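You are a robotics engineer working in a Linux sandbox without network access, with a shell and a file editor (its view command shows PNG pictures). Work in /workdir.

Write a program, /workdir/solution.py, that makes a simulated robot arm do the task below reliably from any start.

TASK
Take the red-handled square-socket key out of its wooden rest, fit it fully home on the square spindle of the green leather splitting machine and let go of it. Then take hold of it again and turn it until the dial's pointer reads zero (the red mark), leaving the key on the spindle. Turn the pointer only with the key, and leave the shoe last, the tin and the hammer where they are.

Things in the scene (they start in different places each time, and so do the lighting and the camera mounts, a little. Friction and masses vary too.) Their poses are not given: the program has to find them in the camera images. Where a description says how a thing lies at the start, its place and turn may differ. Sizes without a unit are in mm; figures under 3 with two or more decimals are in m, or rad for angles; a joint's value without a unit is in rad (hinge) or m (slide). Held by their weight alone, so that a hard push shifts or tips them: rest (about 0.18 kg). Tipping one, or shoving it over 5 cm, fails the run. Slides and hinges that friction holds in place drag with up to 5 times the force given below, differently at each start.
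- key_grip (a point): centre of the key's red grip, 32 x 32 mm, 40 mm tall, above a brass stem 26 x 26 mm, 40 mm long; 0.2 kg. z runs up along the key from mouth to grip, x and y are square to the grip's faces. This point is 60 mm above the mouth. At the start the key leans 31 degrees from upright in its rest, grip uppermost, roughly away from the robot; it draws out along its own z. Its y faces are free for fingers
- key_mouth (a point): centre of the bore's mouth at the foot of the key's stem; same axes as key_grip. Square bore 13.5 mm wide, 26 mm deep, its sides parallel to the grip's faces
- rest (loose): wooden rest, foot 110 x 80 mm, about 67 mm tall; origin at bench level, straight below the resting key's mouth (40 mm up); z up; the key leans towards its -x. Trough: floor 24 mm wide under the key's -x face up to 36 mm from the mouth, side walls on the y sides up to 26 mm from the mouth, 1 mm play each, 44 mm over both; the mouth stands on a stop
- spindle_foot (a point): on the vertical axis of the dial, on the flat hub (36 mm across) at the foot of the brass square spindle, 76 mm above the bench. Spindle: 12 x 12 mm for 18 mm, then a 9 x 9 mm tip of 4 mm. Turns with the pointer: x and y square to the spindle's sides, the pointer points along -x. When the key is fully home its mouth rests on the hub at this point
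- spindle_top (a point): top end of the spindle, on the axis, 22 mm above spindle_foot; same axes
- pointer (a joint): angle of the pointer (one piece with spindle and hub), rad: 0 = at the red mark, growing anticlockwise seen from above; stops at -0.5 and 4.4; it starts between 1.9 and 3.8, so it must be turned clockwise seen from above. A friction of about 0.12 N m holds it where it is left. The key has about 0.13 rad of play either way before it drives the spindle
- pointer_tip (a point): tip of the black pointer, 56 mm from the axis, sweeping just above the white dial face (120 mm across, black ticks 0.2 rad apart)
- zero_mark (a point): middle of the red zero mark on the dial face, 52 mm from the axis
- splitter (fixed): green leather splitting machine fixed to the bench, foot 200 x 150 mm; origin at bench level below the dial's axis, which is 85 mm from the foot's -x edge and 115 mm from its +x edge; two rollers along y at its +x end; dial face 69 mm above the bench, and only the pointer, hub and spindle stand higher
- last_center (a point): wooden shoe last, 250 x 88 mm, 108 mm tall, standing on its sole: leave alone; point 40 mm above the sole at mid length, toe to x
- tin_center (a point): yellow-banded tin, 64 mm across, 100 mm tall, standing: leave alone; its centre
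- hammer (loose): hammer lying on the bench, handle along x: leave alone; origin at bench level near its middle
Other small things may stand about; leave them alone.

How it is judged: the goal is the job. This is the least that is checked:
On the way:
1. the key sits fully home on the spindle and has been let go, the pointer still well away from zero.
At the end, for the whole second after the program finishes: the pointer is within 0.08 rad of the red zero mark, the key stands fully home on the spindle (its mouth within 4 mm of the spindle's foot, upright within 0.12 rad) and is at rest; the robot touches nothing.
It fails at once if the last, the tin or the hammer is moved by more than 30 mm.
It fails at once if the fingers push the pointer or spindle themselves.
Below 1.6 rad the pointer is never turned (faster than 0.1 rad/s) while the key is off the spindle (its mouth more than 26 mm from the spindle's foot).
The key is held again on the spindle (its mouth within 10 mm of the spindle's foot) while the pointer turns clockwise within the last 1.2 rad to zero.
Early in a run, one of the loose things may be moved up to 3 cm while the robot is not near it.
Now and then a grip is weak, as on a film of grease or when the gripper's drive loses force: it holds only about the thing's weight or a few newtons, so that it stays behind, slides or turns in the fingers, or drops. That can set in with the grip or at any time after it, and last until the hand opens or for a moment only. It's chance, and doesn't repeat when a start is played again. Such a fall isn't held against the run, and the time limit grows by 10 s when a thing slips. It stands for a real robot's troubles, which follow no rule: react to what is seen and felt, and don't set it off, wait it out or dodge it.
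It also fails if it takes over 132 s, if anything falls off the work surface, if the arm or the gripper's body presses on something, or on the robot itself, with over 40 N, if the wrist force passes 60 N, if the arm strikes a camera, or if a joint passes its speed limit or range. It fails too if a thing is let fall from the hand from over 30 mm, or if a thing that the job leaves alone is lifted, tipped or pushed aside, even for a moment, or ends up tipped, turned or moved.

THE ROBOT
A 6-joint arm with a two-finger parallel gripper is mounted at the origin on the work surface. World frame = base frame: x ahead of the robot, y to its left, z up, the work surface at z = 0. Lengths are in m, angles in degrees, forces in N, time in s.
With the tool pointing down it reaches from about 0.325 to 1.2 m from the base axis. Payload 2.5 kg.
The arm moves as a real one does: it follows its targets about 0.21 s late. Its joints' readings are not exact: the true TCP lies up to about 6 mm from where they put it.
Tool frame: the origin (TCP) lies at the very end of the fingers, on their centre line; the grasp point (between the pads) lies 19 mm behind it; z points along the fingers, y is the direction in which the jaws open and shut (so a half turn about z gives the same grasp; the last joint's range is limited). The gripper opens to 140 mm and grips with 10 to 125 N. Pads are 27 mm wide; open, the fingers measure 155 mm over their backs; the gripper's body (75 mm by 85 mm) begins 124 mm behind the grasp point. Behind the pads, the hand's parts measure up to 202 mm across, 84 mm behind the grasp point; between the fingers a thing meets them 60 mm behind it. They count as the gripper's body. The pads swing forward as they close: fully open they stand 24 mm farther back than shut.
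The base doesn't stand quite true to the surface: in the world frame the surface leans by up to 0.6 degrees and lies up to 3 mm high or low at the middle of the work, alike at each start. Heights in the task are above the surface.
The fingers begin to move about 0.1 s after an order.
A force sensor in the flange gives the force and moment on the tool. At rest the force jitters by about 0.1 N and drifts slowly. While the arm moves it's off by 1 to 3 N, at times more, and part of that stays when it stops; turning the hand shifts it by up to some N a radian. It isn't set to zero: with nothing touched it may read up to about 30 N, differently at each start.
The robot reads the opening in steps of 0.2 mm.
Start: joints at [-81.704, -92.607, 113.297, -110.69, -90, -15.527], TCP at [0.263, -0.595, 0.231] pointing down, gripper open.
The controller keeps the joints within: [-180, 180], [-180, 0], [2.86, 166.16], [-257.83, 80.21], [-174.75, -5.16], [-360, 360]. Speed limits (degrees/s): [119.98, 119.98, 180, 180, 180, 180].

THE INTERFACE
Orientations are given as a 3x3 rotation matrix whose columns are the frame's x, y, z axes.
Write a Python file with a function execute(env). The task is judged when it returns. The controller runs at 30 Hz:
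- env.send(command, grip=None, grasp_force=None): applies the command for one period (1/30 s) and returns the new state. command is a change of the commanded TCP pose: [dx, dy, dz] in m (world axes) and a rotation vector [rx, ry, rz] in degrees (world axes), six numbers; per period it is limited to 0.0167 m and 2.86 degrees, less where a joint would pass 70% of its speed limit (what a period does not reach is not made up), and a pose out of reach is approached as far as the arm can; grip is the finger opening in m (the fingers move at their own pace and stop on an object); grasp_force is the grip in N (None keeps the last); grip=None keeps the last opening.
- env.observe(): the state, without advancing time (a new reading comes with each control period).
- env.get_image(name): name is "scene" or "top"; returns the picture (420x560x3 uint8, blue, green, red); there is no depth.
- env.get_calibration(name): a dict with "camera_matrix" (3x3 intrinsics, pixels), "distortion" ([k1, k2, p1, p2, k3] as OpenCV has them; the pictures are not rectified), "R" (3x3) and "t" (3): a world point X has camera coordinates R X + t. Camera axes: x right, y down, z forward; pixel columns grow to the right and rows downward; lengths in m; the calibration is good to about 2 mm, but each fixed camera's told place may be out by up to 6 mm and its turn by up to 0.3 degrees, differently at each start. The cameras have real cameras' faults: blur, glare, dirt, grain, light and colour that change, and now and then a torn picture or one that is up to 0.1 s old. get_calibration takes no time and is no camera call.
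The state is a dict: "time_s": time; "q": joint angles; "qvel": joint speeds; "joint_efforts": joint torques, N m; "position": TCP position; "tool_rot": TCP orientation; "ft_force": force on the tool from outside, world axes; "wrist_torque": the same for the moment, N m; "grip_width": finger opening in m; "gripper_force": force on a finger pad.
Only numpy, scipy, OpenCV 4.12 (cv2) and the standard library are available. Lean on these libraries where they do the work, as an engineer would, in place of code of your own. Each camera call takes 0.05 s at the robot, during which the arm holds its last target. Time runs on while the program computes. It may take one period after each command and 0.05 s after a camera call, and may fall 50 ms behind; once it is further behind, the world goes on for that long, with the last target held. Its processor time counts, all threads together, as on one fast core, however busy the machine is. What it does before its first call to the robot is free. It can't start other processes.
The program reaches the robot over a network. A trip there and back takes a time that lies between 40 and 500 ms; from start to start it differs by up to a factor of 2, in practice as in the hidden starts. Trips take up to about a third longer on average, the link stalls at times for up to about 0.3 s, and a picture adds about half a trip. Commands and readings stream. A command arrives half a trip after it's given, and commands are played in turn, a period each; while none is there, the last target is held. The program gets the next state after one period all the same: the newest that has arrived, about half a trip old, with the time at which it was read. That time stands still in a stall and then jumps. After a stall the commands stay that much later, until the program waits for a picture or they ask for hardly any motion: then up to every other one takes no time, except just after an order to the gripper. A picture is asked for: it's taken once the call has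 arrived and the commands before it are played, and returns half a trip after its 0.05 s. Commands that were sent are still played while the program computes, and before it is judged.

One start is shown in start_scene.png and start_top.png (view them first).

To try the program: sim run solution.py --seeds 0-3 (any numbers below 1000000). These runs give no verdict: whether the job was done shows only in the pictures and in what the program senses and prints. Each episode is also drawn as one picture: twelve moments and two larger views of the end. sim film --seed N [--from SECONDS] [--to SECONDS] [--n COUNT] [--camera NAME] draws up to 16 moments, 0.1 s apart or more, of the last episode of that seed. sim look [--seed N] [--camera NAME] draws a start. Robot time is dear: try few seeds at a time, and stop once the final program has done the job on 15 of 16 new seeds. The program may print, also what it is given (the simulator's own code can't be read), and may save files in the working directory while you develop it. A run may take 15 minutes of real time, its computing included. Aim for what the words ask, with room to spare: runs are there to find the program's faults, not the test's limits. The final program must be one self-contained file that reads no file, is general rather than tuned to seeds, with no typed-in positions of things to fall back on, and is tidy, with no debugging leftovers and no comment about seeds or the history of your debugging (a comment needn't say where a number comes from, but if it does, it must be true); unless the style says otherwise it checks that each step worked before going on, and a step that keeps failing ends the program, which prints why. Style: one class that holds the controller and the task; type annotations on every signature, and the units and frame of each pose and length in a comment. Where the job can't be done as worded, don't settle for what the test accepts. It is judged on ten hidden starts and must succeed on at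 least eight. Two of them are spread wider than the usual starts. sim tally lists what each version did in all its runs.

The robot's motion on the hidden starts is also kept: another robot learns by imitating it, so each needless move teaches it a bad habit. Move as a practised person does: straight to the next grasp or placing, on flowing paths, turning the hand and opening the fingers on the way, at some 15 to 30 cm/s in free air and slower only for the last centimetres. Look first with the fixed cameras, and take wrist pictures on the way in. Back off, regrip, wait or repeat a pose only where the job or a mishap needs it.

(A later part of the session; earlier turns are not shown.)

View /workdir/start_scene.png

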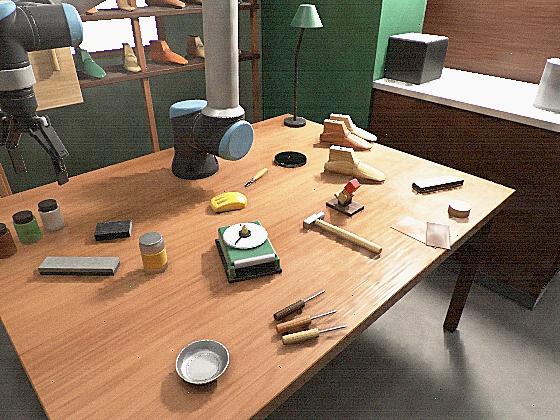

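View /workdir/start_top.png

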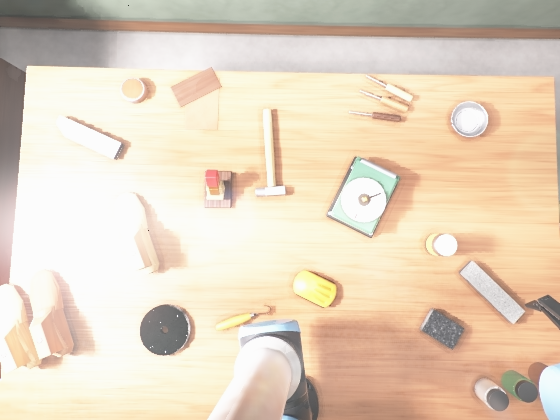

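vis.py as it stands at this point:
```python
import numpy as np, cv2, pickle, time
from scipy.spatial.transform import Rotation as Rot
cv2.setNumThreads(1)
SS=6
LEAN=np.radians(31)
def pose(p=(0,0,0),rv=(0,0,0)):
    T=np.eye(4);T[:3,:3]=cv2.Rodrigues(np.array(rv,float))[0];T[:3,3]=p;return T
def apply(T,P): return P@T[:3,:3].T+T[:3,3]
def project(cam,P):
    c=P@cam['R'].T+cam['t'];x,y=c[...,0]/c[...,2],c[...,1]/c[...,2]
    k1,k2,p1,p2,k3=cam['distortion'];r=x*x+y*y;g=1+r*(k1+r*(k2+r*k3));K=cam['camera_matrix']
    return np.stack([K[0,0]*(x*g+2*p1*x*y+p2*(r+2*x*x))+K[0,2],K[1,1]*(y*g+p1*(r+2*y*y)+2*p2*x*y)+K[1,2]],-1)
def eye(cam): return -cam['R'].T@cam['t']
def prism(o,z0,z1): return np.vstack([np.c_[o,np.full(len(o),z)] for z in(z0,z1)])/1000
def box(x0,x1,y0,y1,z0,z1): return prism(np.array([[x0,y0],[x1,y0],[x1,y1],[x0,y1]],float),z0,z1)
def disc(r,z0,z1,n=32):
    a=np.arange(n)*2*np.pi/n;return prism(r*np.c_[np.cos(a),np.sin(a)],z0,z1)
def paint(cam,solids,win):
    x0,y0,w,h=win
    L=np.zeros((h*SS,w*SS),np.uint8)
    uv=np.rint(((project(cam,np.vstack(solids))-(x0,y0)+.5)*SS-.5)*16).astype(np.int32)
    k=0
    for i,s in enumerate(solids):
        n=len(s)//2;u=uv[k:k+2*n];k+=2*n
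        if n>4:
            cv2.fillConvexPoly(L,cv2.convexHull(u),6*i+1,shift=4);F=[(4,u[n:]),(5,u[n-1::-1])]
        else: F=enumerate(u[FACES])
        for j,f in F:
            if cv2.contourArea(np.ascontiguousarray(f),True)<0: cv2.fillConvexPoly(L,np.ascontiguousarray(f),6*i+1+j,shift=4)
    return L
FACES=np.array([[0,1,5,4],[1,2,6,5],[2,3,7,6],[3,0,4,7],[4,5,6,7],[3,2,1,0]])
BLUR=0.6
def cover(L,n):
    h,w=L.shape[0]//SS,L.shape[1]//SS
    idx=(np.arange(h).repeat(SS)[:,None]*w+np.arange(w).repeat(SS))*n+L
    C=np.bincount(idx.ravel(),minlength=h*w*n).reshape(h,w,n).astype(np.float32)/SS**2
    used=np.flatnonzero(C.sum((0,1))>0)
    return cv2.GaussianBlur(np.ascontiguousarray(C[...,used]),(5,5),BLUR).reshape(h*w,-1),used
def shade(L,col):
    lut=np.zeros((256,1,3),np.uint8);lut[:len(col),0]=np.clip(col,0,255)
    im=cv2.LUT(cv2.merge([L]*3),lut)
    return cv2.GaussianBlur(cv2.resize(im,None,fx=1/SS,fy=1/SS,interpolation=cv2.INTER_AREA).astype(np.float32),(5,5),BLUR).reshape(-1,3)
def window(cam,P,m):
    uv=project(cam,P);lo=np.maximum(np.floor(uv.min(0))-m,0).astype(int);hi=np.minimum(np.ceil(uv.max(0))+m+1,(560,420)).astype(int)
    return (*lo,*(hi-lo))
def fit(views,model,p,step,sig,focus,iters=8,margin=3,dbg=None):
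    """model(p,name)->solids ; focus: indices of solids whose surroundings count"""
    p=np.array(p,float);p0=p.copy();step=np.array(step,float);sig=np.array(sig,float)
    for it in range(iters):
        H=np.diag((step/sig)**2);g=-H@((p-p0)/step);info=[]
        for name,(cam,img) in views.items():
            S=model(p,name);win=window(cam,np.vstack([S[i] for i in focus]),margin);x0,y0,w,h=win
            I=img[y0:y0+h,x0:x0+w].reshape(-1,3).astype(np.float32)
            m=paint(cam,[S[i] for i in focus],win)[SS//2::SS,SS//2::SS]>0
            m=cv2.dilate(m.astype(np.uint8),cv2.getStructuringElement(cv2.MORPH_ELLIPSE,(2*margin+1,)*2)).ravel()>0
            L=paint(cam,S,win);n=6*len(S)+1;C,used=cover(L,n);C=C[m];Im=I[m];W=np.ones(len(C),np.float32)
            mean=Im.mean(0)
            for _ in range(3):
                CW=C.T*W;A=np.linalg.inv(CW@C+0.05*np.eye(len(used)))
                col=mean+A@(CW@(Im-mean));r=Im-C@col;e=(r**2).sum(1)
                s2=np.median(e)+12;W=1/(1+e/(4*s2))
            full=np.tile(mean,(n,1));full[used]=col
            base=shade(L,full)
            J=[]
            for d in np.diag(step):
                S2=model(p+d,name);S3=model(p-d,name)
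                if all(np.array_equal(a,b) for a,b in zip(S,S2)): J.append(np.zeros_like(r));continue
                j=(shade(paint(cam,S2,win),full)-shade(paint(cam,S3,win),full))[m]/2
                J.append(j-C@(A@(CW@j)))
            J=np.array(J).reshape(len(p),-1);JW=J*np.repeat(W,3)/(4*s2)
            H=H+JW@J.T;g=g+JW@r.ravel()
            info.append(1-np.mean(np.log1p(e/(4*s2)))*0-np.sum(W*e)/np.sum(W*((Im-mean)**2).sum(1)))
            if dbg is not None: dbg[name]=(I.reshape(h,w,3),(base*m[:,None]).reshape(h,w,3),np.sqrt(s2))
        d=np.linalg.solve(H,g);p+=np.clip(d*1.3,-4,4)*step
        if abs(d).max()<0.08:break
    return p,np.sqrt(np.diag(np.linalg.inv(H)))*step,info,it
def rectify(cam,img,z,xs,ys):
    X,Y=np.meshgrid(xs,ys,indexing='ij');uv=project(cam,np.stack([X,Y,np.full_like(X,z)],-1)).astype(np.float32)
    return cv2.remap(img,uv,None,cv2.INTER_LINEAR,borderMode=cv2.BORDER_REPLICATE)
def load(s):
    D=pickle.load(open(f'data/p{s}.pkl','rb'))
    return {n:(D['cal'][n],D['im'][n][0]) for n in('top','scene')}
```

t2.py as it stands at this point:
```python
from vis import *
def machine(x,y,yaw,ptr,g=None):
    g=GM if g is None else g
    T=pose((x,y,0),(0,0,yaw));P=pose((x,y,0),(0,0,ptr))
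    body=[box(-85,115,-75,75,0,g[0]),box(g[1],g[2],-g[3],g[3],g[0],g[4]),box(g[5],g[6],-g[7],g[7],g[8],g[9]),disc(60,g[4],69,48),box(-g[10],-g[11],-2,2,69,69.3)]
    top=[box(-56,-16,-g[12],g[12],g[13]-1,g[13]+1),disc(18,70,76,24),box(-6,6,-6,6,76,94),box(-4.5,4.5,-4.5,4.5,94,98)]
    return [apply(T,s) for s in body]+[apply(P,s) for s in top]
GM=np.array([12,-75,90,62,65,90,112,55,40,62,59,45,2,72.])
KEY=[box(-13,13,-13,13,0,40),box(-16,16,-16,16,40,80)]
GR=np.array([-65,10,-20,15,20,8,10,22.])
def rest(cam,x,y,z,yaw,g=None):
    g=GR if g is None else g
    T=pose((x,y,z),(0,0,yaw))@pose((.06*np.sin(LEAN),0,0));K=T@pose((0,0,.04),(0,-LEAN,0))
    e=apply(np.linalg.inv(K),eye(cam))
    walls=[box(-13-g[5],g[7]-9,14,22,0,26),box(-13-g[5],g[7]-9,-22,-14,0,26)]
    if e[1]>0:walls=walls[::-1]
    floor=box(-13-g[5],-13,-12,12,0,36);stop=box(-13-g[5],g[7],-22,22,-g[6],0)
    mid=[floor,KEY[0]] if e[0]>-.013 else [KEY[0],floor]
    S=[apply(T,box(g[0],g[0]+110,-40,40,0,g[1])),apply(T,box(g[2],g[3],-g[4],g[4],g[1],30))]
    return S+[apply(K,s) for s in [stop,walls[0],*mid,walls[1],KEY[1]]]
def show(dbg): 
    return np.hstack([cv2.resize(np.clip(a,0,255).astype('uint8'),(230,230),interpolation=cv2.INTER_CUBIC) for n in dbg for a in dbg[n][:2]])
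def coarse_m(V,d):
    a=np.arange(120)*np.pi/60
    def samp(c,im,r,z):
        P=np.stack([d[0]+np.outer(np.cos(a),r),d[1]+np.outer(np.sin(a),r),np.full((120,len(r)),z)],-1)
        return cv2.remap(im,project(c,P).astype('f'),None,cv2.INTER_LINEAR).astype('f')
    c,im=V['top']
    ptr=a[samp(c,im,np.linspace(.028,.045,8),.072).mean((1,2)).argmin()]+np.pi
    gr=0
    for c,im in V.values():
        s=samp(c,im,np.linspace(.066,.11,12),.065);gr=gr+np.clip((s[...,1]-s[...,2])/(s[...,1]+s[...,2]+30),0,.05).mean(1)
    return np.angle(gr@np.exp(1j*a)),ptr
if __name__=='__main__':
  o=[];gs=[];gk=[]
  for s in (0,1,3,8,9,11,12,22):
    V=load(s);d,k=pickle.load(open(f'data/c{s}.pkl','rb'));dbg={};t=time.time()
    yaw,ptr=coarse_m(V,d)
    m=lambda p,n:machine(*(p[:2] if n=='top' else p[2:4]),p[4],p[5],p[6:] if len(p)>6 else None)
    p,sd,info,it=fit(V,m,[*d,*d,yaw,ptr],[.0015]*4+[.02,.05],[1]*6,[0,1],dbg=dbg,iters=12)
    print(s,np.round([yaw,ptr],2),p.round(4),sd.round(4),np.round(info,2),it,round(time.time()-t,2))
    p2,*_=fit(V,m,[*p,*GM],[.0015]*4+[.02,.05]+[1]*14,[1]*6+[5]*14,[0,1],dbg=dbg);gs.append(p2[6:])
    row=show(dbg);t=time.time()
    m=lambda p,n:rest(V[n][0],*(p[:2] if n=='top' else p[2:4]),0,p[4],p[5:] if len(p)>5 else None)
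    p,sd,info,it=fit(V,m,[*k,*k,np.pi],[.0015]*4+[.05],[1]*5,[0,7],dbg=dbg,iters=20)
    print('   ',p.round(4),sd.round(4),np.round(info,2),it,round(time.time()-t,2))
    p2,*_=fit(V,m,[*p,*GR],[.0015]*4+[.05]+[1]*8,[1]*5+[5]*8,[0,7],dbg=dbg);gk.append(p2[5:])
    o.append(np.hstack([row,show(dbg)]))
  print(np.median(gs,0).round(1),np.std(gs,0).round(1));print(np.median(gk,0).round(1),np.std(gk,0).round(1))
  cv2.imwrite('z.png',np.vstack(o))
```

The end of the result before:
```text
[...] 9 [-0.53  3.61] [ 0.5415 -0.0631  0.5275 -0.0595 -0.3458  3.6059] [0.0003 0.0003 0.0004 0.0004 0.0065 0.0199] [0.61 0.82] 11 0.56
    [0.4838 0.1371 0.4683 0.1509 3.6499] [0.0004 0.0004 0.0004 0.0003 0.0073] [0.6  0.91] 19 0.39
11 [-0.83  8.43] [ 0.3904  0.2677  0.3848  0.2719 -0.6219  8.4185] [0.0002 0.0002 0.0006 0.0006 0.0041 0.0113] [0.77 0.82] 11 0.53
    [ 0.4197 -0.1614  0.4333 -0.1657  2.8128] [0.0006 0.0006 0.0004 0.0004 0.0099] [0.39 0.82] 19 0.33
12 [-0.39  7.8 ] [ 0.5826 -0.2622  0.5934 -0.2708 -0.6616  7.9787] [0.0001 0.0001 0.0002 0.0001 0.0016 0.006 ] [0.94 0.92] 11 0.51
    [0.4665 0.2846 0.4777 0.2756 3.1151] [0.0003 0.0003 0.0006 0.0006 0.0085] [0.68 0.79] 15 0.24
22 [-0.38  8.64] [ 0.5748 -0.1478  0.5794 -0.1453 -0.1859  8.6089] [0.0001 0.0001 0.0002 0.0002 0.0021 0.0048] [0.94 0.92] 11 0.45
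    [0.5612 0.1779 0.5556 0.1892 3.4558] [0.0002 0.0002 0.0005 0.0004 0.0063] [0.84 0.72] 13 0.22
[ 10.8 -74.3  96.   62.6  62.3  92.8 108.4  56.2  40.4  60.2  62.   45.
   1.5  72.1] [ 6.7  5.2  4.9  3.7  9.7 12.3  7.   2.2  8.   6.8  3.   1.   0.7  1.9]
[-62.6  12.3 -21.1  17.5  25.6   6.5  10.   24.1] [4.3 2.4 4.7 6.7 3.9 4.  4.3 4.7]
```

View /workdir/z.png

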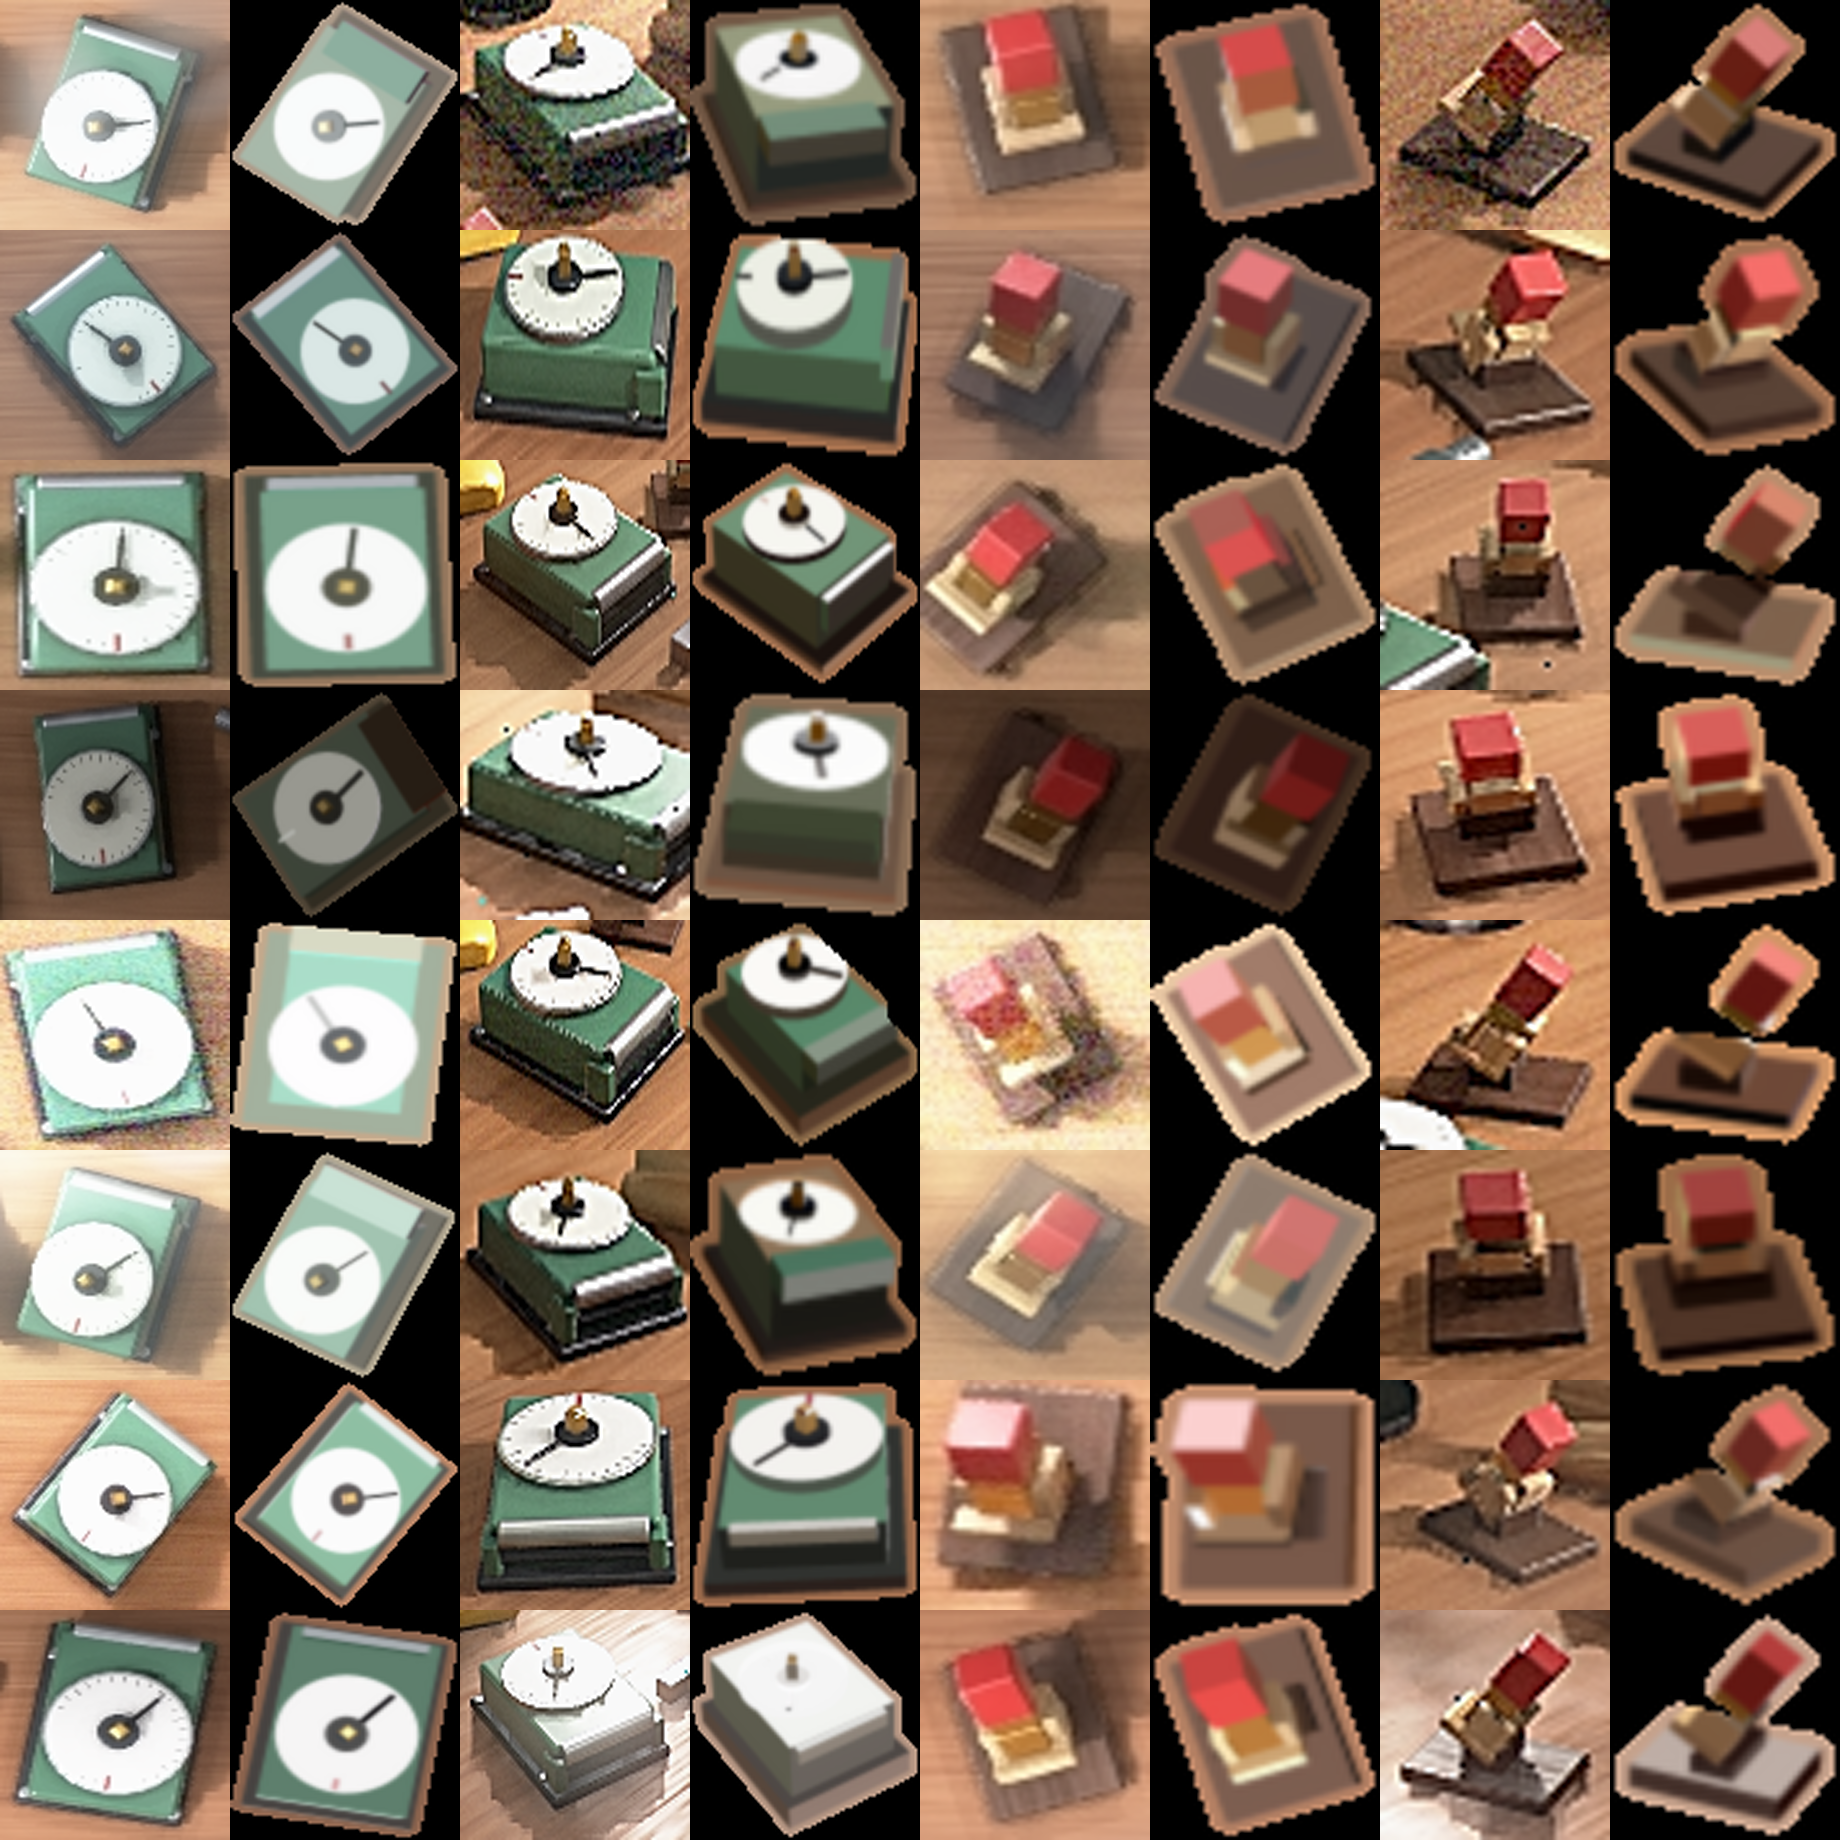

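```bash
cd /workdir; python3 - <<'E'
s=open('vis.py').read()
s=s.replace("def paint(cam,solids,win):","def paint(cam,solids,win,SS=SS):")
s+='''
def scan(views,model,cands,centre,radius):
    cost=np.zeros(len(cands))
    for n,(cam,img) in views.items():
        win=window(cam,centre(n)+radius*np.vstack([np.eye(3),-np.eye(3)]),2);x0,y0,w,h=win
        I=img[y0:y0+h,x0:x0+w].reshape(-1,3).astype(float)
        for i,p in enumerate(cands):
            L=paint(cam,model(p,n),win,3)[1::3,1::3].ravel();N=np.maximum(np.bincount(L),1)
            cost[i]+=np.log((I**2).sum()-sum((np.bincount(L,I[:,c])**2/N).sum() for c in range(3)))
    return cands[cost.argmin()]
def peak(a,xs,ys,near=None,rad=.03):
    if near is not None: a=np.where(np.hypot(*np.meshgrid(xs-near[0],ys-near[1],indexing='ij'))<rad,a,-9)
    i,j=np.unravel_index(a.argmax(),a.shape);return np.array([xs[i],ys[j]])
def coarse(V):
    h=.003;xs=np.arange(.2,1.05,h);ys=np.arange(-.6,.6,h)
    g=np.arange(-24,25)*3;r=np.hypot(*np.meshgrid(g,g))
    T1=np.where(r<18,-2,np.where(r<60,1,-1)).astype('f');sc={};red={};G=0
    for n,(c,im) in V.items():
        R=rectify(c,im,.069,xs,ys).astype('f')
        sc[n]=np.pad(cv2.matchTemplate(R.mean(2),T1,cv2.TM_CCOEFF_NORMED),24)
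        gr=(R[...,1]-R[...,2])/(R[...,1]+R[...,2]+30)
        G=G+np.clip(cv2.blur(np.clip(gr,-.05,.1),(49,49))*10,-1,.3)
        f=cv2.GaussianBlur(im,(0,0),1.).astype('f');q=(f[...,2]-2*f[...,1]+f[...,0])/(f.max(2)+30)
        red[n]=cv2.GaussianBlur(rectify(c,np.clip(q,0,.35),.091,xs,ys),(0,0),5)
    d=peak(G+sum(cv2.dilate(a,np.ones((7,7))) for a in sc.values()),xs,ys);k=peak(np.minimum(*red.values()),xs,ys)
    return {n:peak(sc[n],xs,ys,d) for n in V},{n:peak(red[n],xs,ys,k) for n in V}
'''
open('vis.py','w').write(s)
s=open('t2.py').read()
s=s.replace("d,k=pickle.load(open(f'data/c{s}.pkl','rb'));dbg={};t=time.time()","t=time.time();d,k=coarse(V);dbg={}")
s=s.replace("coarse_m(V,d)\n","coarse_m(V,d['top'])\n")
s=s.replace("    p,sd,info,it=fit(V,m,[*d,*d,yaw,ptr]","    p=scan(V,m,[np.r_[d['top'],d['scene'],a,ptr] for a in np.arange(-3.1,3.1,.1)],lambda n:np.r_[d[n],.04],.14);yaw=p[4]\n    p,sd,info,it=fit(V,m,p")
s=s.replace("    p,sd,info,it=fit(V,m,[*k,*k,np.pi]","    p=scan(V,m,[np.r_[k['top'],k['scene'],a] for a in np.arange(0,6.28,.15)],lambda n:np.r_[k[n],.05],.08);print(p.round(3))\n    p,sd,info,it=fit(V,m,p")
s=s.replace("GM=np.array([12,-75,90,62,65,90,112,55,40,62,59,45,2,72.])","GM=np.array([11,-74,92,62.6,63,93,108,56,40,60,60,45,1.5,72.])").replace("[-65,10,-20,15,20,8,10,22.]","[-63,12,-21,17,25,7,10,24.]")
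open('t2.py','w').write(s)
E
OMP_NUM_THREADS=1 python3 t2.py
```

View /workdir/z.png

```text
0 [-0.3   7.91] [ 0.4523  0.209   0.4326  0.2207 -0.3198  7.9194] [0.0001 0.0001 0.0003 0.0003 0.0019 0.0062] [0.93 0.88] 6 0.48
[ 0.623 -0.084  0.602 -0.075  3.45 ]
    [ 0.6205 -0.0859  0.603  -0.076   3.3957] [0.0003 0.0002 0.0003 0.0003 0.0056] [0.86 0.77] 5 0.17
1 [0.7  4.08] [ 0.5383 -0.1104  0.5443 -0.1216  0.6683  4.0773] [0.0001 0.0001 0.0002 0.0002 0.0017 0.0055] [0.95 0.92] 3 0.37
[0.665 0.216 0.668 0.21  2.7  ]
    [0.6632 0.2158 0.6679 0.207  2.6979] [0.0003 0.0003 0.0004 0.0004 0.0063] [0.8  0.85] 4 0.14
3 [0.1  9.32] [ 0.5354 -0.0813  0.542  -0.0827  0.0518  9.3291] [0.0001 0.0001 0.0001 0.0002 0.0018 0.0051] [0.95 0.95] 11 0.69
[0.575 0.099 0.566 0.108 4.05 ]
    [0.5783 0.1062 0.571  0.1116 4.0068] [0.0005 0.0005 0.0006 0.0006 0.0104] [0.69 0.72] 12 0.25
8 [0.1  8.64] [0.5715 0.1728 0.5812 0.1675 0.1381 8.6678] [0.0001 0.0001 0.0003 0.0002 0.0019 0.0058] [0.95 0.93] 4 0.32
[ 0.515 -0.291  0.521 -0.288  2.7  ]
    [ 0.5135 -0.2902  0.5248 -0.2916  2.7049] [0.0002 0.0002 0.0002 0.0002 0.005 ] [0.89 0.86] 5 0.13
9 [0.1  3.61] [ 0.5409 -0.0637  0.5283 -0.0608  0.1483  3.6294] [0.0001 0.0001 0.0002 0.0002 0.0017 0.0112] [0.89 0.91] 6 0.38
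[0.488 0.141 0.47  0.153 3.6  ]
    [0.4853 0.1392 0.4702 0.1503 3.6417] [0.0003 0.0003 0.0004 0.0003 0.007 ] [0.65 0.9 ] 4 0.12
11 [-0.3   8.48] [ 0.3919  0.2677  0.3926  0.2628 -0.2628  8.3848] [0.0002 0.0002 0.0003 0.0003 0.0021 0.008 ] [0.89 0.92] 11 0.56
[ 0.431 -0.165  0.428 -0.162  2.55 ]
    [ 0.433  -0.1625  0.4318 -0.1663  2.5273] [0.0003 0.0003 0.0002 0.0002 0.0056] [0.76 0.9 ] 7 0.17
12 [-0.7   8.01] [ 0.5818 -0.2615  0.5929 -0.2706 -0.689   7.9967] [0.0001 0.0001 0.0001 0.0001 0.0013 0.005 ] [0.95 0.94] 2 0.28
[0.467 0.282 0.479 0.276 3.15 ]
    [0.4671 0.284  0.4792 0.2737 3.132 ] [0.0003 0.0003 0.0006 0.0005 0.0077] [0.73 0.79] 6 0.18
22 [-0.2   8.59] [ 0.575  -0.1479  0.5721 -0.1399 -0.1888  8.6072] [0.0001 0.0001 0.0002 0.0001 0.0017 0.0048] [0.95 0.94] 5 0.43
[0.563 0.18  0.554 0.192 3.45 ]
    [0.5628 0.1785 0.5543 0.1892 3.4603] [0.0002 0.0002 0.0004 0.0004 0.0058] [0.85 0.78] 4 0.13
[ 10.2 -74.5 101.   61.8  62.1  96.1 104.7  55.4  42.8  59.1  59.8  45.4
   1.3  72. ] [4.3 2.7 4.6 1.3 4.3 2.4 3.2 1.5 4.8 2.2 3.3 1.4 0.7 1.8]
[-60.6  11.9 -18.6  20.9  26.1   6.3   9.8  22.2] [4.3 2.3 5.7 6.2 4.2 5.3 5.1 4.1]
```

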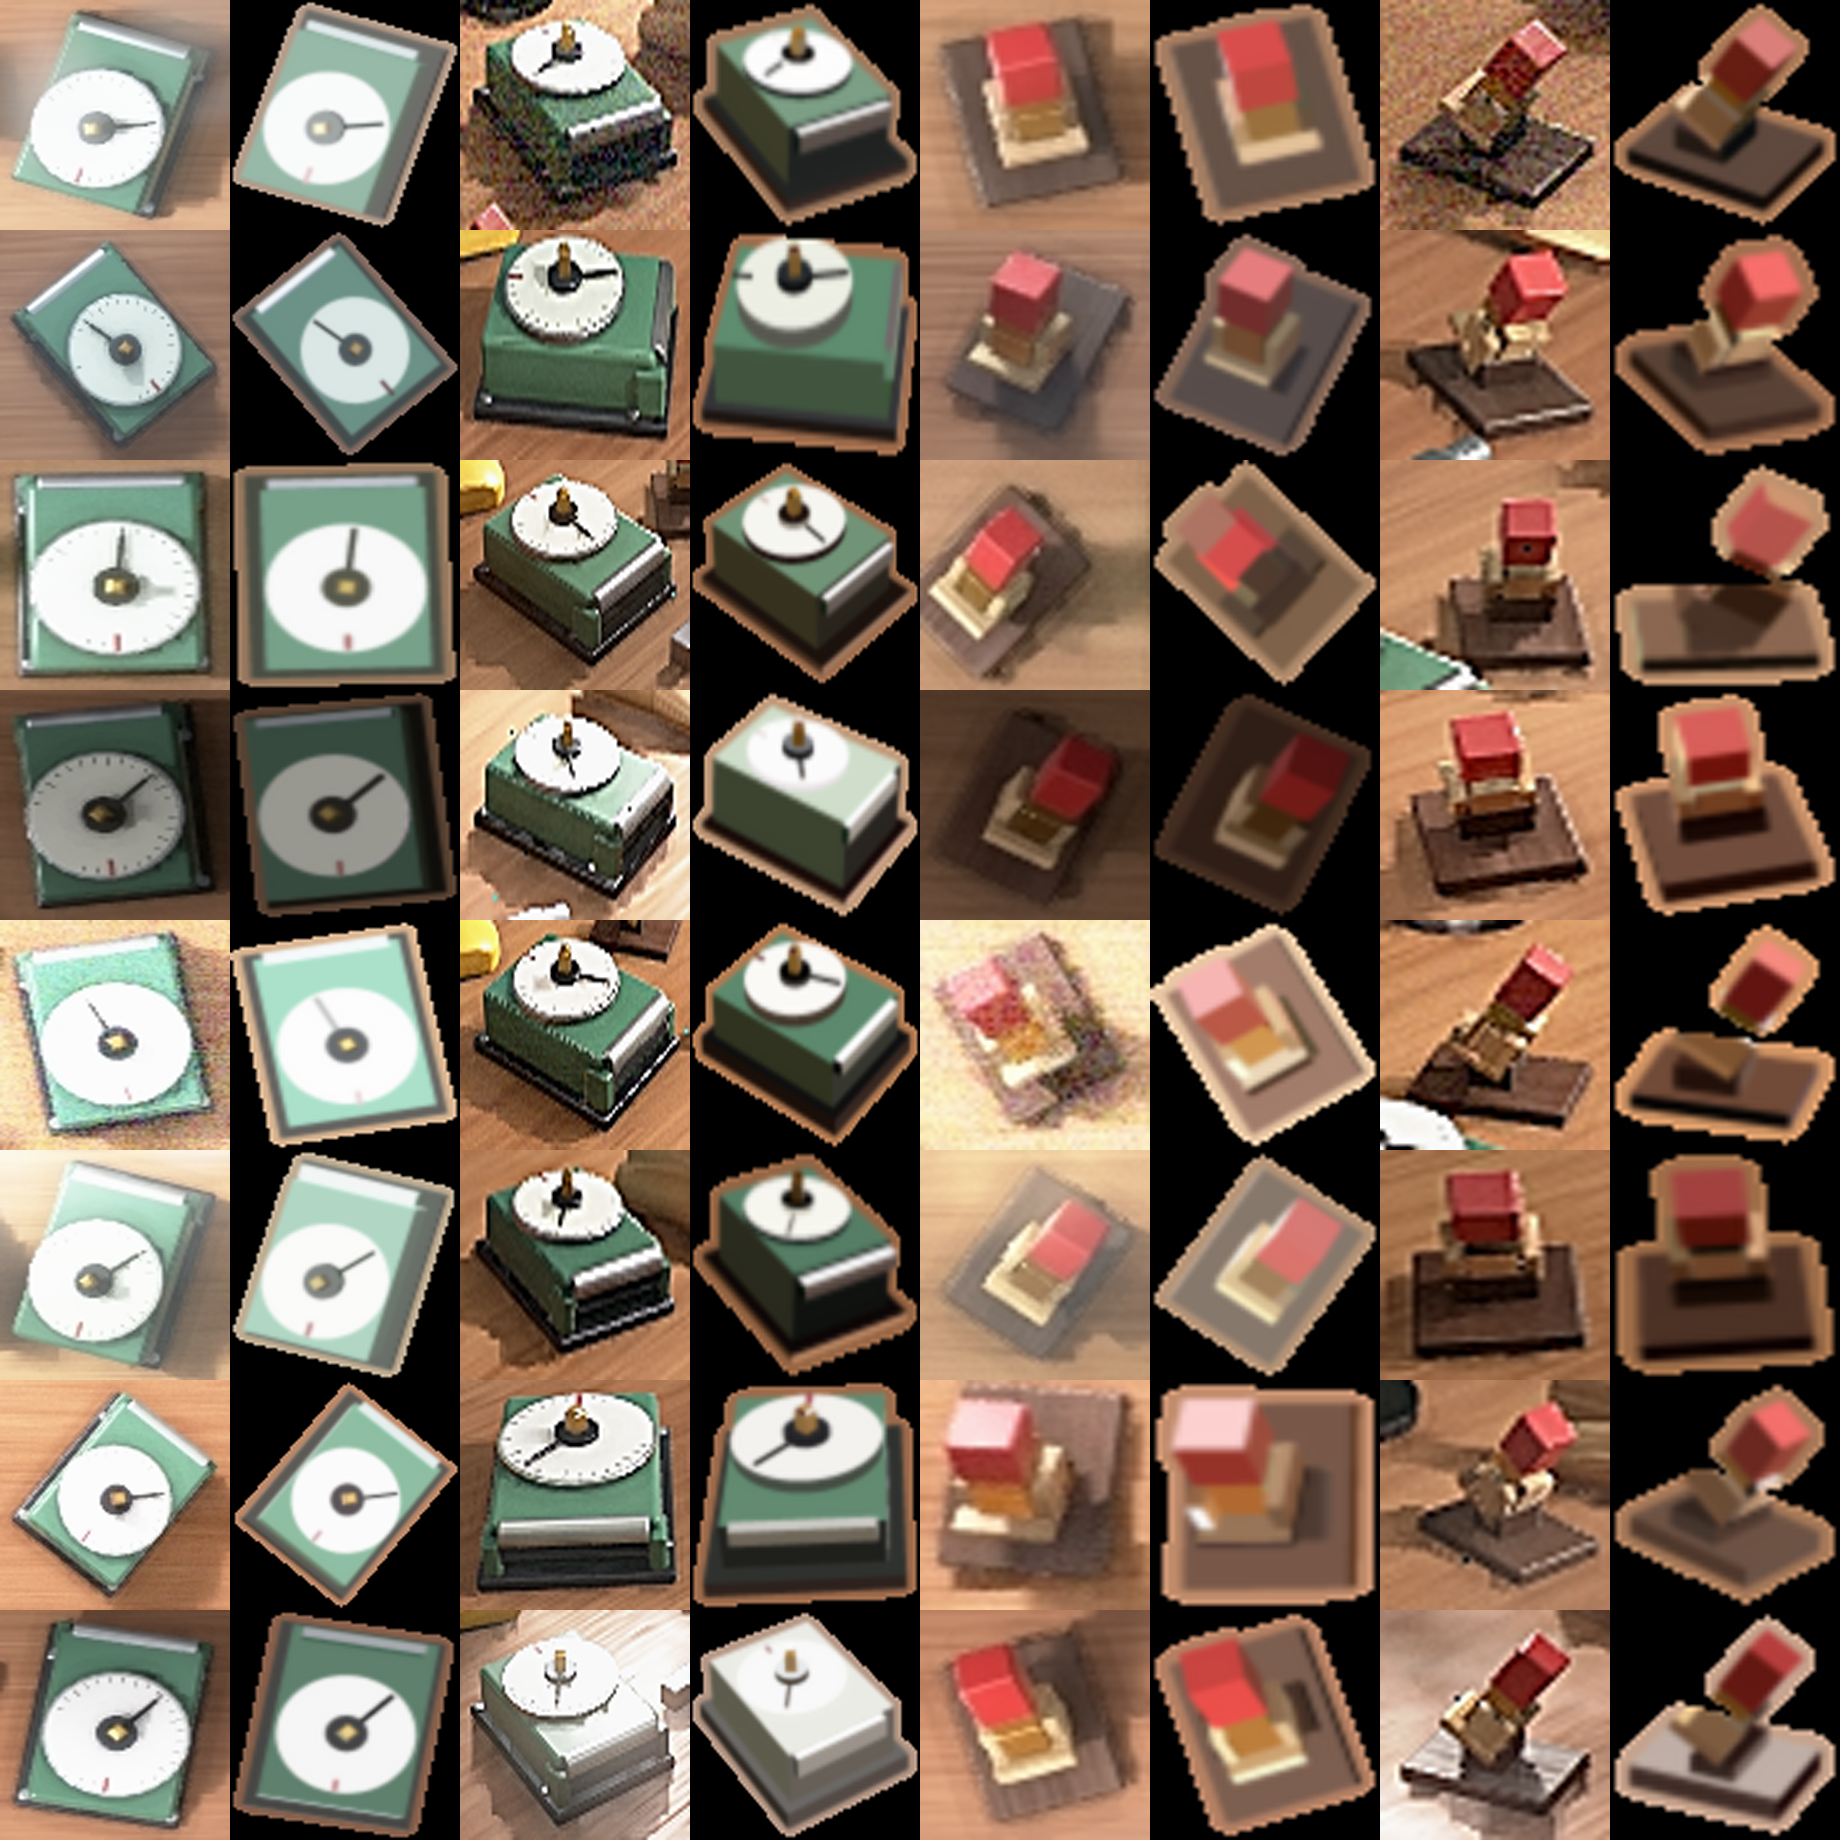

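```bash
cd /workdir; cat > kin.py <<'E'
from vis import *
from scipy.optimize import least_squares
D=[.1807,0,0,.17415,.11985,.11655];A=[0,-.6127,-.57155,0,0,0];AL=[np.pi/2,0,0,np.pi/2,-np.pi/2,0]
def fk(q):
    T=pose(rv=(0,0,np.pi));o=[]
    for i in range(6):
        T=T@pose((0,0,D[i]),(0,0,q[i]))@pose((A[i],0,0),(AL[i],0,0));o.append(T)
    return o
q0=np.radians([-81.704, -92.607, 113.297, -110.69, -90, -15.527])
if __name__=='__main__':
  for T in fk(q0):print(T[:3,3].round(4))
  print(T.round(3))
E
python3 kin.py
```

```text
[0.     0.     0.1807]
[-0.004   0.0276  0.7928]
[ 0.0731 -0.5015  0.5908]
[ 0.2455 -0.4764  0.5908]
[ 0.2627 -0.595   0.5908]
[ 0.2627 -0.595   0.4743]
[[-0.915 -0.404  0.     0.263]
 [-0.404  0.915 -0.    -0.595]
 [-0.    -0.    -1.     0.474]
 [ 0.     0.     0.     1.   ]]
```

```bash
cd /workdir; cat > vs.py <<'E'
from kin import *
def arm(T):
    z=T[:3,2];w=T[:3,3]-(.243+.11655)*z
    r=np.hypot(*w[:2])
    if r<.19:return None
    a=np.arctan2(w[1],w[0])-np.arcsin(.17415/r);u=np.array([np.cos(a),np.sin(a),0]);v=np.array([-u[1],u[0],0])
    n=np.cross(z,v);s=np.linalg.norm(n);n/=s
    w1=w-.11985*n;c=w1-.17415*v;sh=np.array([0,0,.1807]);d=c-sh;L=np.linalg.norm(d)
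    if L>1.18:return None
    el=np.arctan2(d[2],d@u)+np.arccos((L*L+.6127**2-.57155**2)/(2*L*.6127));e=sh+.6127*(np.cos(el)*u+np.sin(el)*np.array([0,0,1]))
    q3=np.degrees(np.arccos((L*L-.6127**2-.57155**2)/(2*.6127*.57155)))
    p=T[:3,3]
    return [(sh+.176*v,e+.176*v,.065),(e+.24*v,e-.02*v,.07),(e+.04*v,c+.04*v,.05),(c-.01*v,w1+.05*v,.05),(w1-.05*n,w+.05*n,.05),(w-.05*z,p-.243*z,.05),(p-.243*z,p-.16*z,.042)],q3,np.degrees(el)
def clear(caps,p,e):
    P=p+np.linspace(0,.8,60)[:,None]*(e-p)/np.linalg.norm(e-p);m=1
    for a,b,r in caps:
        t=np.clip((P-a)@(b-a)/((b-a)@(b-a)),0,1);m=min(m,np.linalg.norm(P-a-t[:,None]*(b-a),axis=1).min()-r)
    return m
if __name__=='__main__':
 print(arm(pose((.263,-.595,.231),(np.pi,0,0))))
 for tilt in(31,40):
  print('tilt',tilt,' '*6,' '.join(f'{a:8d}' for a in range(0,360,30)))
  for x in(.38,.5,.65):
   for y in(-.3,-.15,0,.15,.3):
    o=[]
    for a in range(0,360,30):
      g=np.array([x,y,.175]);T=pose(g,(0,0,np.radians(a)))@pose(rv=(0,np.pi+np.radians(tilt),0))@pose((0,0,.019));r=arm(T)
      o.append('     ---' if r is None else '%4d/%3d'%(1000*min(clear(r[0],g,np.array(e)) for e in([.487,-.053,1.262],[1.32,-.78,.71])),r[1]))
    print(f'{x:5} {y:5}   ',' '.join(o))
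E
python3 vs.py
```

```text
([(array([0.17414829, 0.02546319, 0.1807    ]), array([0.17014967, 0.05281061, 0.79277632]), 0.065), (array([0.23347632, 0.06206995, 0.79277632]), array([-0.0237882 ,  0.02445388,  0.79277632]), 0.07), (array([0.03558054, 0.03313451, 0.79277632]), array([ 0.11292184, -0.4958194 ,  0.59055   ]), 0.05), (array([ 0.06344789, -0.50305327,  0.59055   ]), array([ 0.29513438, -0.46917709,  0.59055   ]), 0.05), (array([ 0.23842657, -0.42693701,  0.59055   ]), array([ 0.27023386, -0.64447395,  0.59055   ]), 0.05), (array([ 0.263  , -0.595  ,  0.64055]), array([ 0.263, -0.595,  0.474]), 0.05), (array([ 0.263, -0.595,  0.474]), array([ 0.263, -0.595,  0.391]), 0.042)], np.float64(113.30662066090954), np.float64(92.58542510609311))
tilt 31               0       30       60       90      120      150      180      210      240      270      300      330
 0.38  -0.3     -11/119  -15/127    0/136    3/146   18/152   33/152   45/146   54/137   57/128   56/120   47/115   10/115
 0.38 -0.15     -21/123  -18/129   15/137   20/146   28/154   37/157   42/152   45/146   45/137   41/130   26/124  -25/122
 0.38     0     -25/125  -39/127   17/133   37/142   41/151   43/157   42/155   38/151   32/144   25/137  -19/130  -41/126
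 0.38  0.15     -15/123  -41/122  -38/126   29/133   54/142   51/151   44/157   33/155   20/149    8/141  -22/133  -45/126
 0.38   0.3     -10/117  -24/115   19/116   16/122   50/131   59/141   49/149   32/153   11/150   -7/142   -9/133  -37/124
  0.5  -0.3       9/107  -40/115    9/125    2/135    7/143   20/145   34/141   45/132   52/122   55/112   40/106   27/104
  0.5 -0.15       8/112  -36/117   17/126   19/136   20/145   24/150   29/149   35/141   39/132   41/122   37/115    3/111
  0.5     0      15/113  -40/116  -19/123   36/132   35/142   32/150   29/152   26/147   24/139   22/129   -3/120  -24/115
  0.5  0.15       3/111  -39/112  -26/116   13/125   49/135   42/144   32/150   21/149   10/142    7/133  -40/123  -36/115
  0.5   0.3     -14/106  -22/104   28/107   11/114   45/124   52/135   38/142   19/145    0/142  -10/133  -28/122  -27/113
 0.65  -0.3      39/ 91  -14/ 99  -15/110    6/121   -3/129    2/133   19/131   35/123   48/112   56/100   29/ 92   20/ 88
 0.65 -0.15      28/ 95  -28/101  -32/110   22/122   12/131    8/137   13/137   23/131   33/121   42/110   30/100   28/ 95
 0.65     0      14/ 97  -44/100  -34/108   25/118   29/129   19/137   12/140   11/136   17/127   13/116   19/106   23/ 99
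 0.65  0.15       0/ 95  -37/ 96    8/102  -10/112   44/123   31/132   17/137    4/137    1/130    8/119   -4/108   10/ 99
 0.65   0.3     -16/ 90  -23/ 89   26/ 93   12/102   31/114   44/124   25/131    2/133  -13/129   -4/119  -25/107    9/ 97
tilt 40               0       30       60       90      120      150      180      210      240      270      300      330
 0.38  -0.3      24/115  -43/125   20/137   23/149   35/158   49/158   61/149   68/137   71/126   70/117   37/111   13/110
 0.38 -0.15      20/120  -49/126   34/136   39/148   46/159   53/161   59/154   61/147   61/137   58/128   32/121   17/118
 0.38     0      13/121  -40/124  -19/131   54/141   58/153   59/162      ---   55/151   50/145   44/136   30/128   -1/122
 0.38  0.15       3/119  -27/118    6/123   29/131   69/143   66/155   60/162   50/156   38/150   28/141   -8/131  -23/123
 0.38   0.3      -9/114  -14/110   49/112   55/119   64/130   73/143   63/154   47/159   28/155   12/144  -19/132  -33/121
  0.5  -0.3      26/103  -40/112   26/125   22/138   26/148   37/151   50/146   61/134   67/121   64/109   29/101    7/ 99
  0.5 -0.15      19/107  -48/114   -6/124   38/138   39/149   43/156   47/154   52/144   56/131   57/120   25/111   14/106
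  0.5     0      10/108  -38/112  -30/120   53/132   52/145   50/155   47/158   44/152   43/140   43/128   23/117   21/110
  0.5  0.15       0/107  -24/107   25/113   23/123   64/136   58/148   49/155   39/155   30/146   27/133    8/121   15/112
  0.5   0.3     -12/102  -12/ 99   49/102   50/111   62/124   66/137   53/147   35/151   18/147   11/135  -22/121    6/110
 0.65  -0.3      24/ 85  -40/ 95  -24/109   24/123   17/133   22/139   36/136   51/126   63/111   54/ 97   17/ 87    0/ 82
 0.65 -0.15      17/ 90  -45/ 96  -42/109   40/123   32/135   28/142   32/143   41/135   50/122   48/107   14/ 96   11/ 89
 0.65     0       7/ 91  -35/ 95    2/105   27/118   46/132   38/141   31/145   31/141   36/129   44/115   15/102   21/ 94
 0.65  0.15      -3/ 89  -24/ 90   34/ 98   15/110   59/125   48/136   34/143   23/142   21/134   29/120   18/106   31/ 95
 0.65   0.3     -13/ 84  -15/ 82   46/ 88   49/100   54/114   58/127   40/136   20/139    7/134   14/121   10/106   39/ 93
```

```bash
cd /workdir; cat > log.py <<'E'

# ---- dev logging wrapper
import pickle as _pk
class _Log:
    def __init__(s,env): s.e=env;s.S=[];s.I=[];s.cal={n:env.get_calibration(n) for n in('top','scene')}
    def send(s,c,grip=None,grasp_force=None):
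        st=s.e.send(c,grip=grip,grasp_force=grasp_force);s.S.append((np.array(c,float),grip,dict(st)));return st
    def observe(s): return s.e.observe()
    def get_calibration(s,n): return s.e.get_calibration(n)
    def get_image(s,n):
        im=s.e.get_image(n);s.I.append((n,im,dict(s.e.observe()),len(s.S)));return im
_ex=execute
NOTES={}
def execute(env):
    L=_Log(env)
    try:_ex(L)
    finally:_pk.dump(dict(S=L.S,I=L.I,cal=L.cal,N=NOTES),open(f'/workdir/data/r{SEED}.pkl','wb'))
E
cat > run.sh <<'E'
#!/bin/bash
f=$1; shift
for s in "$@"; do (cat $f log.py; echo "SEED=$s") > dev_$s.py; (sim run dev_$s.py --seeds $s > out_$s.txt 2>&1; rm dev_$s.py) ; cat out_$s.txt | grep -v '^1 run'; rm out_$s.txt; done
E
chmod +x run.sh
python3 - <<'E'
v=open('vis.py').read();t=open('t2.py').read().split("if __name__")[0].replace("from vis import *","")
a=open('vs.py').read().split("if __name__")[0].replace("from kin import *","")
open('s1.py','w').write(v+t+a+'''
TILT=np.radians(36)
class C:
    def __init__(s,env):
        s.env=env;s.st=env.observe();s.cmd=s.meas()
    def meas(s):
        T=np.eye(4);T[:3,:3]=s.st['tool_rot'];T[:3,3]=s.st['position'];return T
    def step(s,T,grip=None,f=None):
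        s.st=s.env.send(np.r_[T[:3,3]-s.cmd[:3,3],np.degrees(Rot.from_matrix(T[:3,:3]@s.cmd[:3,:3].T).as_rotvec())],grip=grip,grasp_force=f);s.cmd=T.copy()
    def hold(s,t,grip=None,f=None):
        for i in range(int(t*30)):s.step(s.cmd,grip,f)
    def move(s,way,grip=None):
        a=s.cmd;T0=a.copy();legs=[];t=0;ramp=.35
        for b,v in way:
            d=b[:3,3]-a[:3,3];w=Rot.from_matrix(b[:3,:3]@a[:3,:3].T).as_rotvec();dur=max(np.linalg.norm(d)/v,np.linalg.norm(w)/1.2,ramp)
            legs.append((t,dur,d,w));t+=dur;a=b
        I=lambda u:np.where(u<=0,0,np.where(u<ramp,u/2-ramp/(2*np.pi)*np.sin(np.pi*u/ramp),u-ramp/2))
        for u in np.arange(1,np.ceil((t+ramp)*30)+1)/30:
            T=T0.copy()
            for t0,dur,d,w in legs:
                k=(I(u-t0)-I(u-t0-dur))/dur;T[:3,3]+=k*d;T[:3,:3]=cv2.Rodrigues(k*w)[0]@T[:3,:3]
            s.step(T,grip)
def execute(env):
    c=C(env);cams={n:dict(env.get_calibration(n)) for n in('top','scene')}
    V={n:(cams[n],env.get_image(n)) for n in cams}
    d,k=coarse(V);yaw,ptr=coarse_m(V,d['top'])
    m=lambda p,n:machine(*(p[:2] if n=='top' else p[2:4]),p[4],p[5])
    p=scan(V,m,[np.r_[d['top'],d['scene'],a,ptr] for a in np.arange(-1.5,1.5,.1)],lambda n:np.r_[d[n],.04],.14)
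    p,*_=fit(V,m,p,[.0015]*4+[.02,.05],[1]*6,[0,1]);yaw,ptr=p[4:]
    H=np.diag([0,0,3.]);g=H@np.array([0,0,.069]);P={};q={'top':np.r_[p[:2],.069],'scene':np.r_[p[2:4],.069]}
    for n in cams:
        r=q[n]-eye(cams[n]);r/=np.linalg.norm(r);P[n]=np.eye(3)-np.outer(r,r);H=H+P[n];g=g+P[n]@q[n]
    X=np.linalg.solve(H,g)
    for n in cams: cams[n]['t']=cams[n]['t']+cams[n]['R']@P[n]@(q[n]-X)
    dz=X[2]-.069;k=k['top']+X[:2]-p[:2]
    m=lambda p,n:rest(V[n][0],*p)
    p=scan(V,m,[np.r_[k,dz,a] for a in np.arange(2.2,4.1,.15)],lambda n:np.r_[k,.05],.06)
    p,_,info,_=fit(V,m,p,[.0015]*3+[.05],[1]*4,[0,7]);print(X,yaw,ptr,p,info)
    K=pose(p[:3],(0,0,p[3]))@pose((.06*np.sin(LEAN),0,.04),(0,-LEAN,0))
    Gs=[pose((0,0,.06),(0,np.pi+TILT,0))@pose((0,0,.019),(0,0,a)) for a in(0,np.pi)]
    ref=pose(rv=(0,0,1.2))@c.cmd
    G=max(Gs,key=lambda G:np.trace((K@G)[:3,:3]@ref[:3,:3].T))
    c.move([(K@G@pose((0,0,-.09)),.28)],grip=.075)
    env.get_image('scene');env.get_image('top');c.st=env.observe();print('err',c.cmd[:3,3]-c.st['position'])
    c.move([(K@G,.12)]);c.hold(1.3,grip=0,f=60);print(c.st['grip_width'],c.st['gripper_force'])
    env.get_image('scene')
    best=[]
    for i in range(4):
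        Kh=pose(X+(0,0,.029+.012),(0,0,ptr+i*np.pi/2));r=arm(Kh@G)
        if r is None: continue
        cl=min(clear(r[0],Kh[:3,3]+(0,0,.06),eye(cams[n])) for n in cams);ang=Rot.from_matrix(Kh[:3,:3]@K[:3,:3].T).magnitude()
        best.append((min(cl,.035)-.008*ang-.002*max(0,r[1]-150),i,cl,ang,r[1],Kh))
    b=max(best);print(b[:5]);Kh=b[-1]
    c.move([(K@pose((0,0,.06))@G,.1),(pose((0,0,.03))@Kh@G,.25),(Kh@G,.12)])
    c.hold(.3)
    for n in('top','scene','top','scene'):env.get_image(n)
    c.hold(.5);print('err',c.cmd[:3,3]-c.st['position'])
    NOTES.update(X=X,yaw=yaw,ptr=ptr,K=K,G=G,Kh=Kh,cams=cams)
    f0=c.st['ft_force']
    for i in range(150):
        c.step(pose((0,0,-.0003))@c.cmd)
        if c.st['ft_force'][2]-f0[2]>3:break
    c.hold(1);print('down',Kh[2,3]-(c.meas()@np.linalg.inv(G))[2,3],c.st['ft_force']-f0,c.cmd[:3,3]-c.st['position'])
''')
E
./run.sh s1.py 1 12 9
```

```text
seed 1: ran (18.42 s, 0.31 s of it while the program computed)
  peaks (forces smoothed over 0.04 s; joint_speed as a share of its limit): {'wrist_N': 9.56, 'joint_speed': 0.28}
  printed:
    [ 0.53848267 -0.11348556  0.06780992] 0.6679475938455414 4.07419941207587 [6.64373605e-01 2.13450177e-01 2.63686978e-04 2.69922793e+00] [np.float64(0.7929620005087366), np.float64(0.8487641688332828)]
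    err [3.26406482e-05 4.70231640e-05 2.98436005e-07]
    0.030256 59.13116455078125
    (np.float64(0.026450416558038016), 3, np.float64(0.031510979512055746), 0.5745816302513755, np.float64(150.23195495600336))
    err [ 0.00020638 -0.00012216  0.00033657]
    down 0.017198808839198054 [ 4.27950925 -2.98354462  1.83043477] [-0.00035865  0.0002905  -0.00051226]
seed 1 drawn, picture: /workdir/pics/film_9_1.png
seed 12: ran (19.57 s, 0.3 s of it while the program computed)
  peaks (forces smoothed over 0.04 s; joint_speed as a share of its limit): {'wrist_N': 31.85, 'joint_speed': 0.37}
  printed:
    [ 0.58435193 -0.26413258  0.06742223] -0.6869985418267303 7.994159943510605 [ 4.71395894e-01  2.82287362e-01 -8.03840701e-05  3.12900847e+00] [np.float64(0.7348274414364262), np.float64(0.7966311811468794)]
    err [ 7.45211831e-06  1.67015471e-05 -8.54585724e-06]
    0.030504 58.78595903438509
    (0.030506438958106362, 1, np.float64(0.03840962971764326), 0.5616951302367051, np.float64(139.9307588678533))
    err [ 0.00016326 -0.00014984  0.00028388]
    down 0.01495733058999571 [11.12357928  0.90631873  2.60094535] [-0.00061709 -0.00010859 -0.00066081]
seed 12 drawn, picture: /workdir/pics/film_10_12.png
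seed 9: ran (16.72 s, 0.6 s of it while the program computed)
  peaks (forces smoothed over 0.04 s; joint_speed as a share of its limit): {'wrist_N': 51.41, 'joint_speed': 0.44}
  printed:
    [ 0.53735619 -0.06482763  0.07014029] 0.1490504529609768 3.627746193858243 [0.48409545 0.13912924 0.00547014 3.64185388] [np.float64(0.6843301619728579), np.float64(0.8938068934251091)]
    err [ 2.35447083e-05  9.30804355e-05 -1.01631322e-05]
    0.030008 59.70431973848463
    (0.030670148357971258, 0, np.float64(0.03614393191441844), 0.5412314552535933, np.float64(146.7399285641872))
    err [ 1.72081272e-04 -8.95539632e-05  2.52248678e-04]
    down 0.011351513687034048 [-15.06959786  13.08028977  47.57917479] [-0.00178862  0.00027086 -0.00279498]
seed 9 drawn, picture: /workdir/pics/film_11_9.png
```

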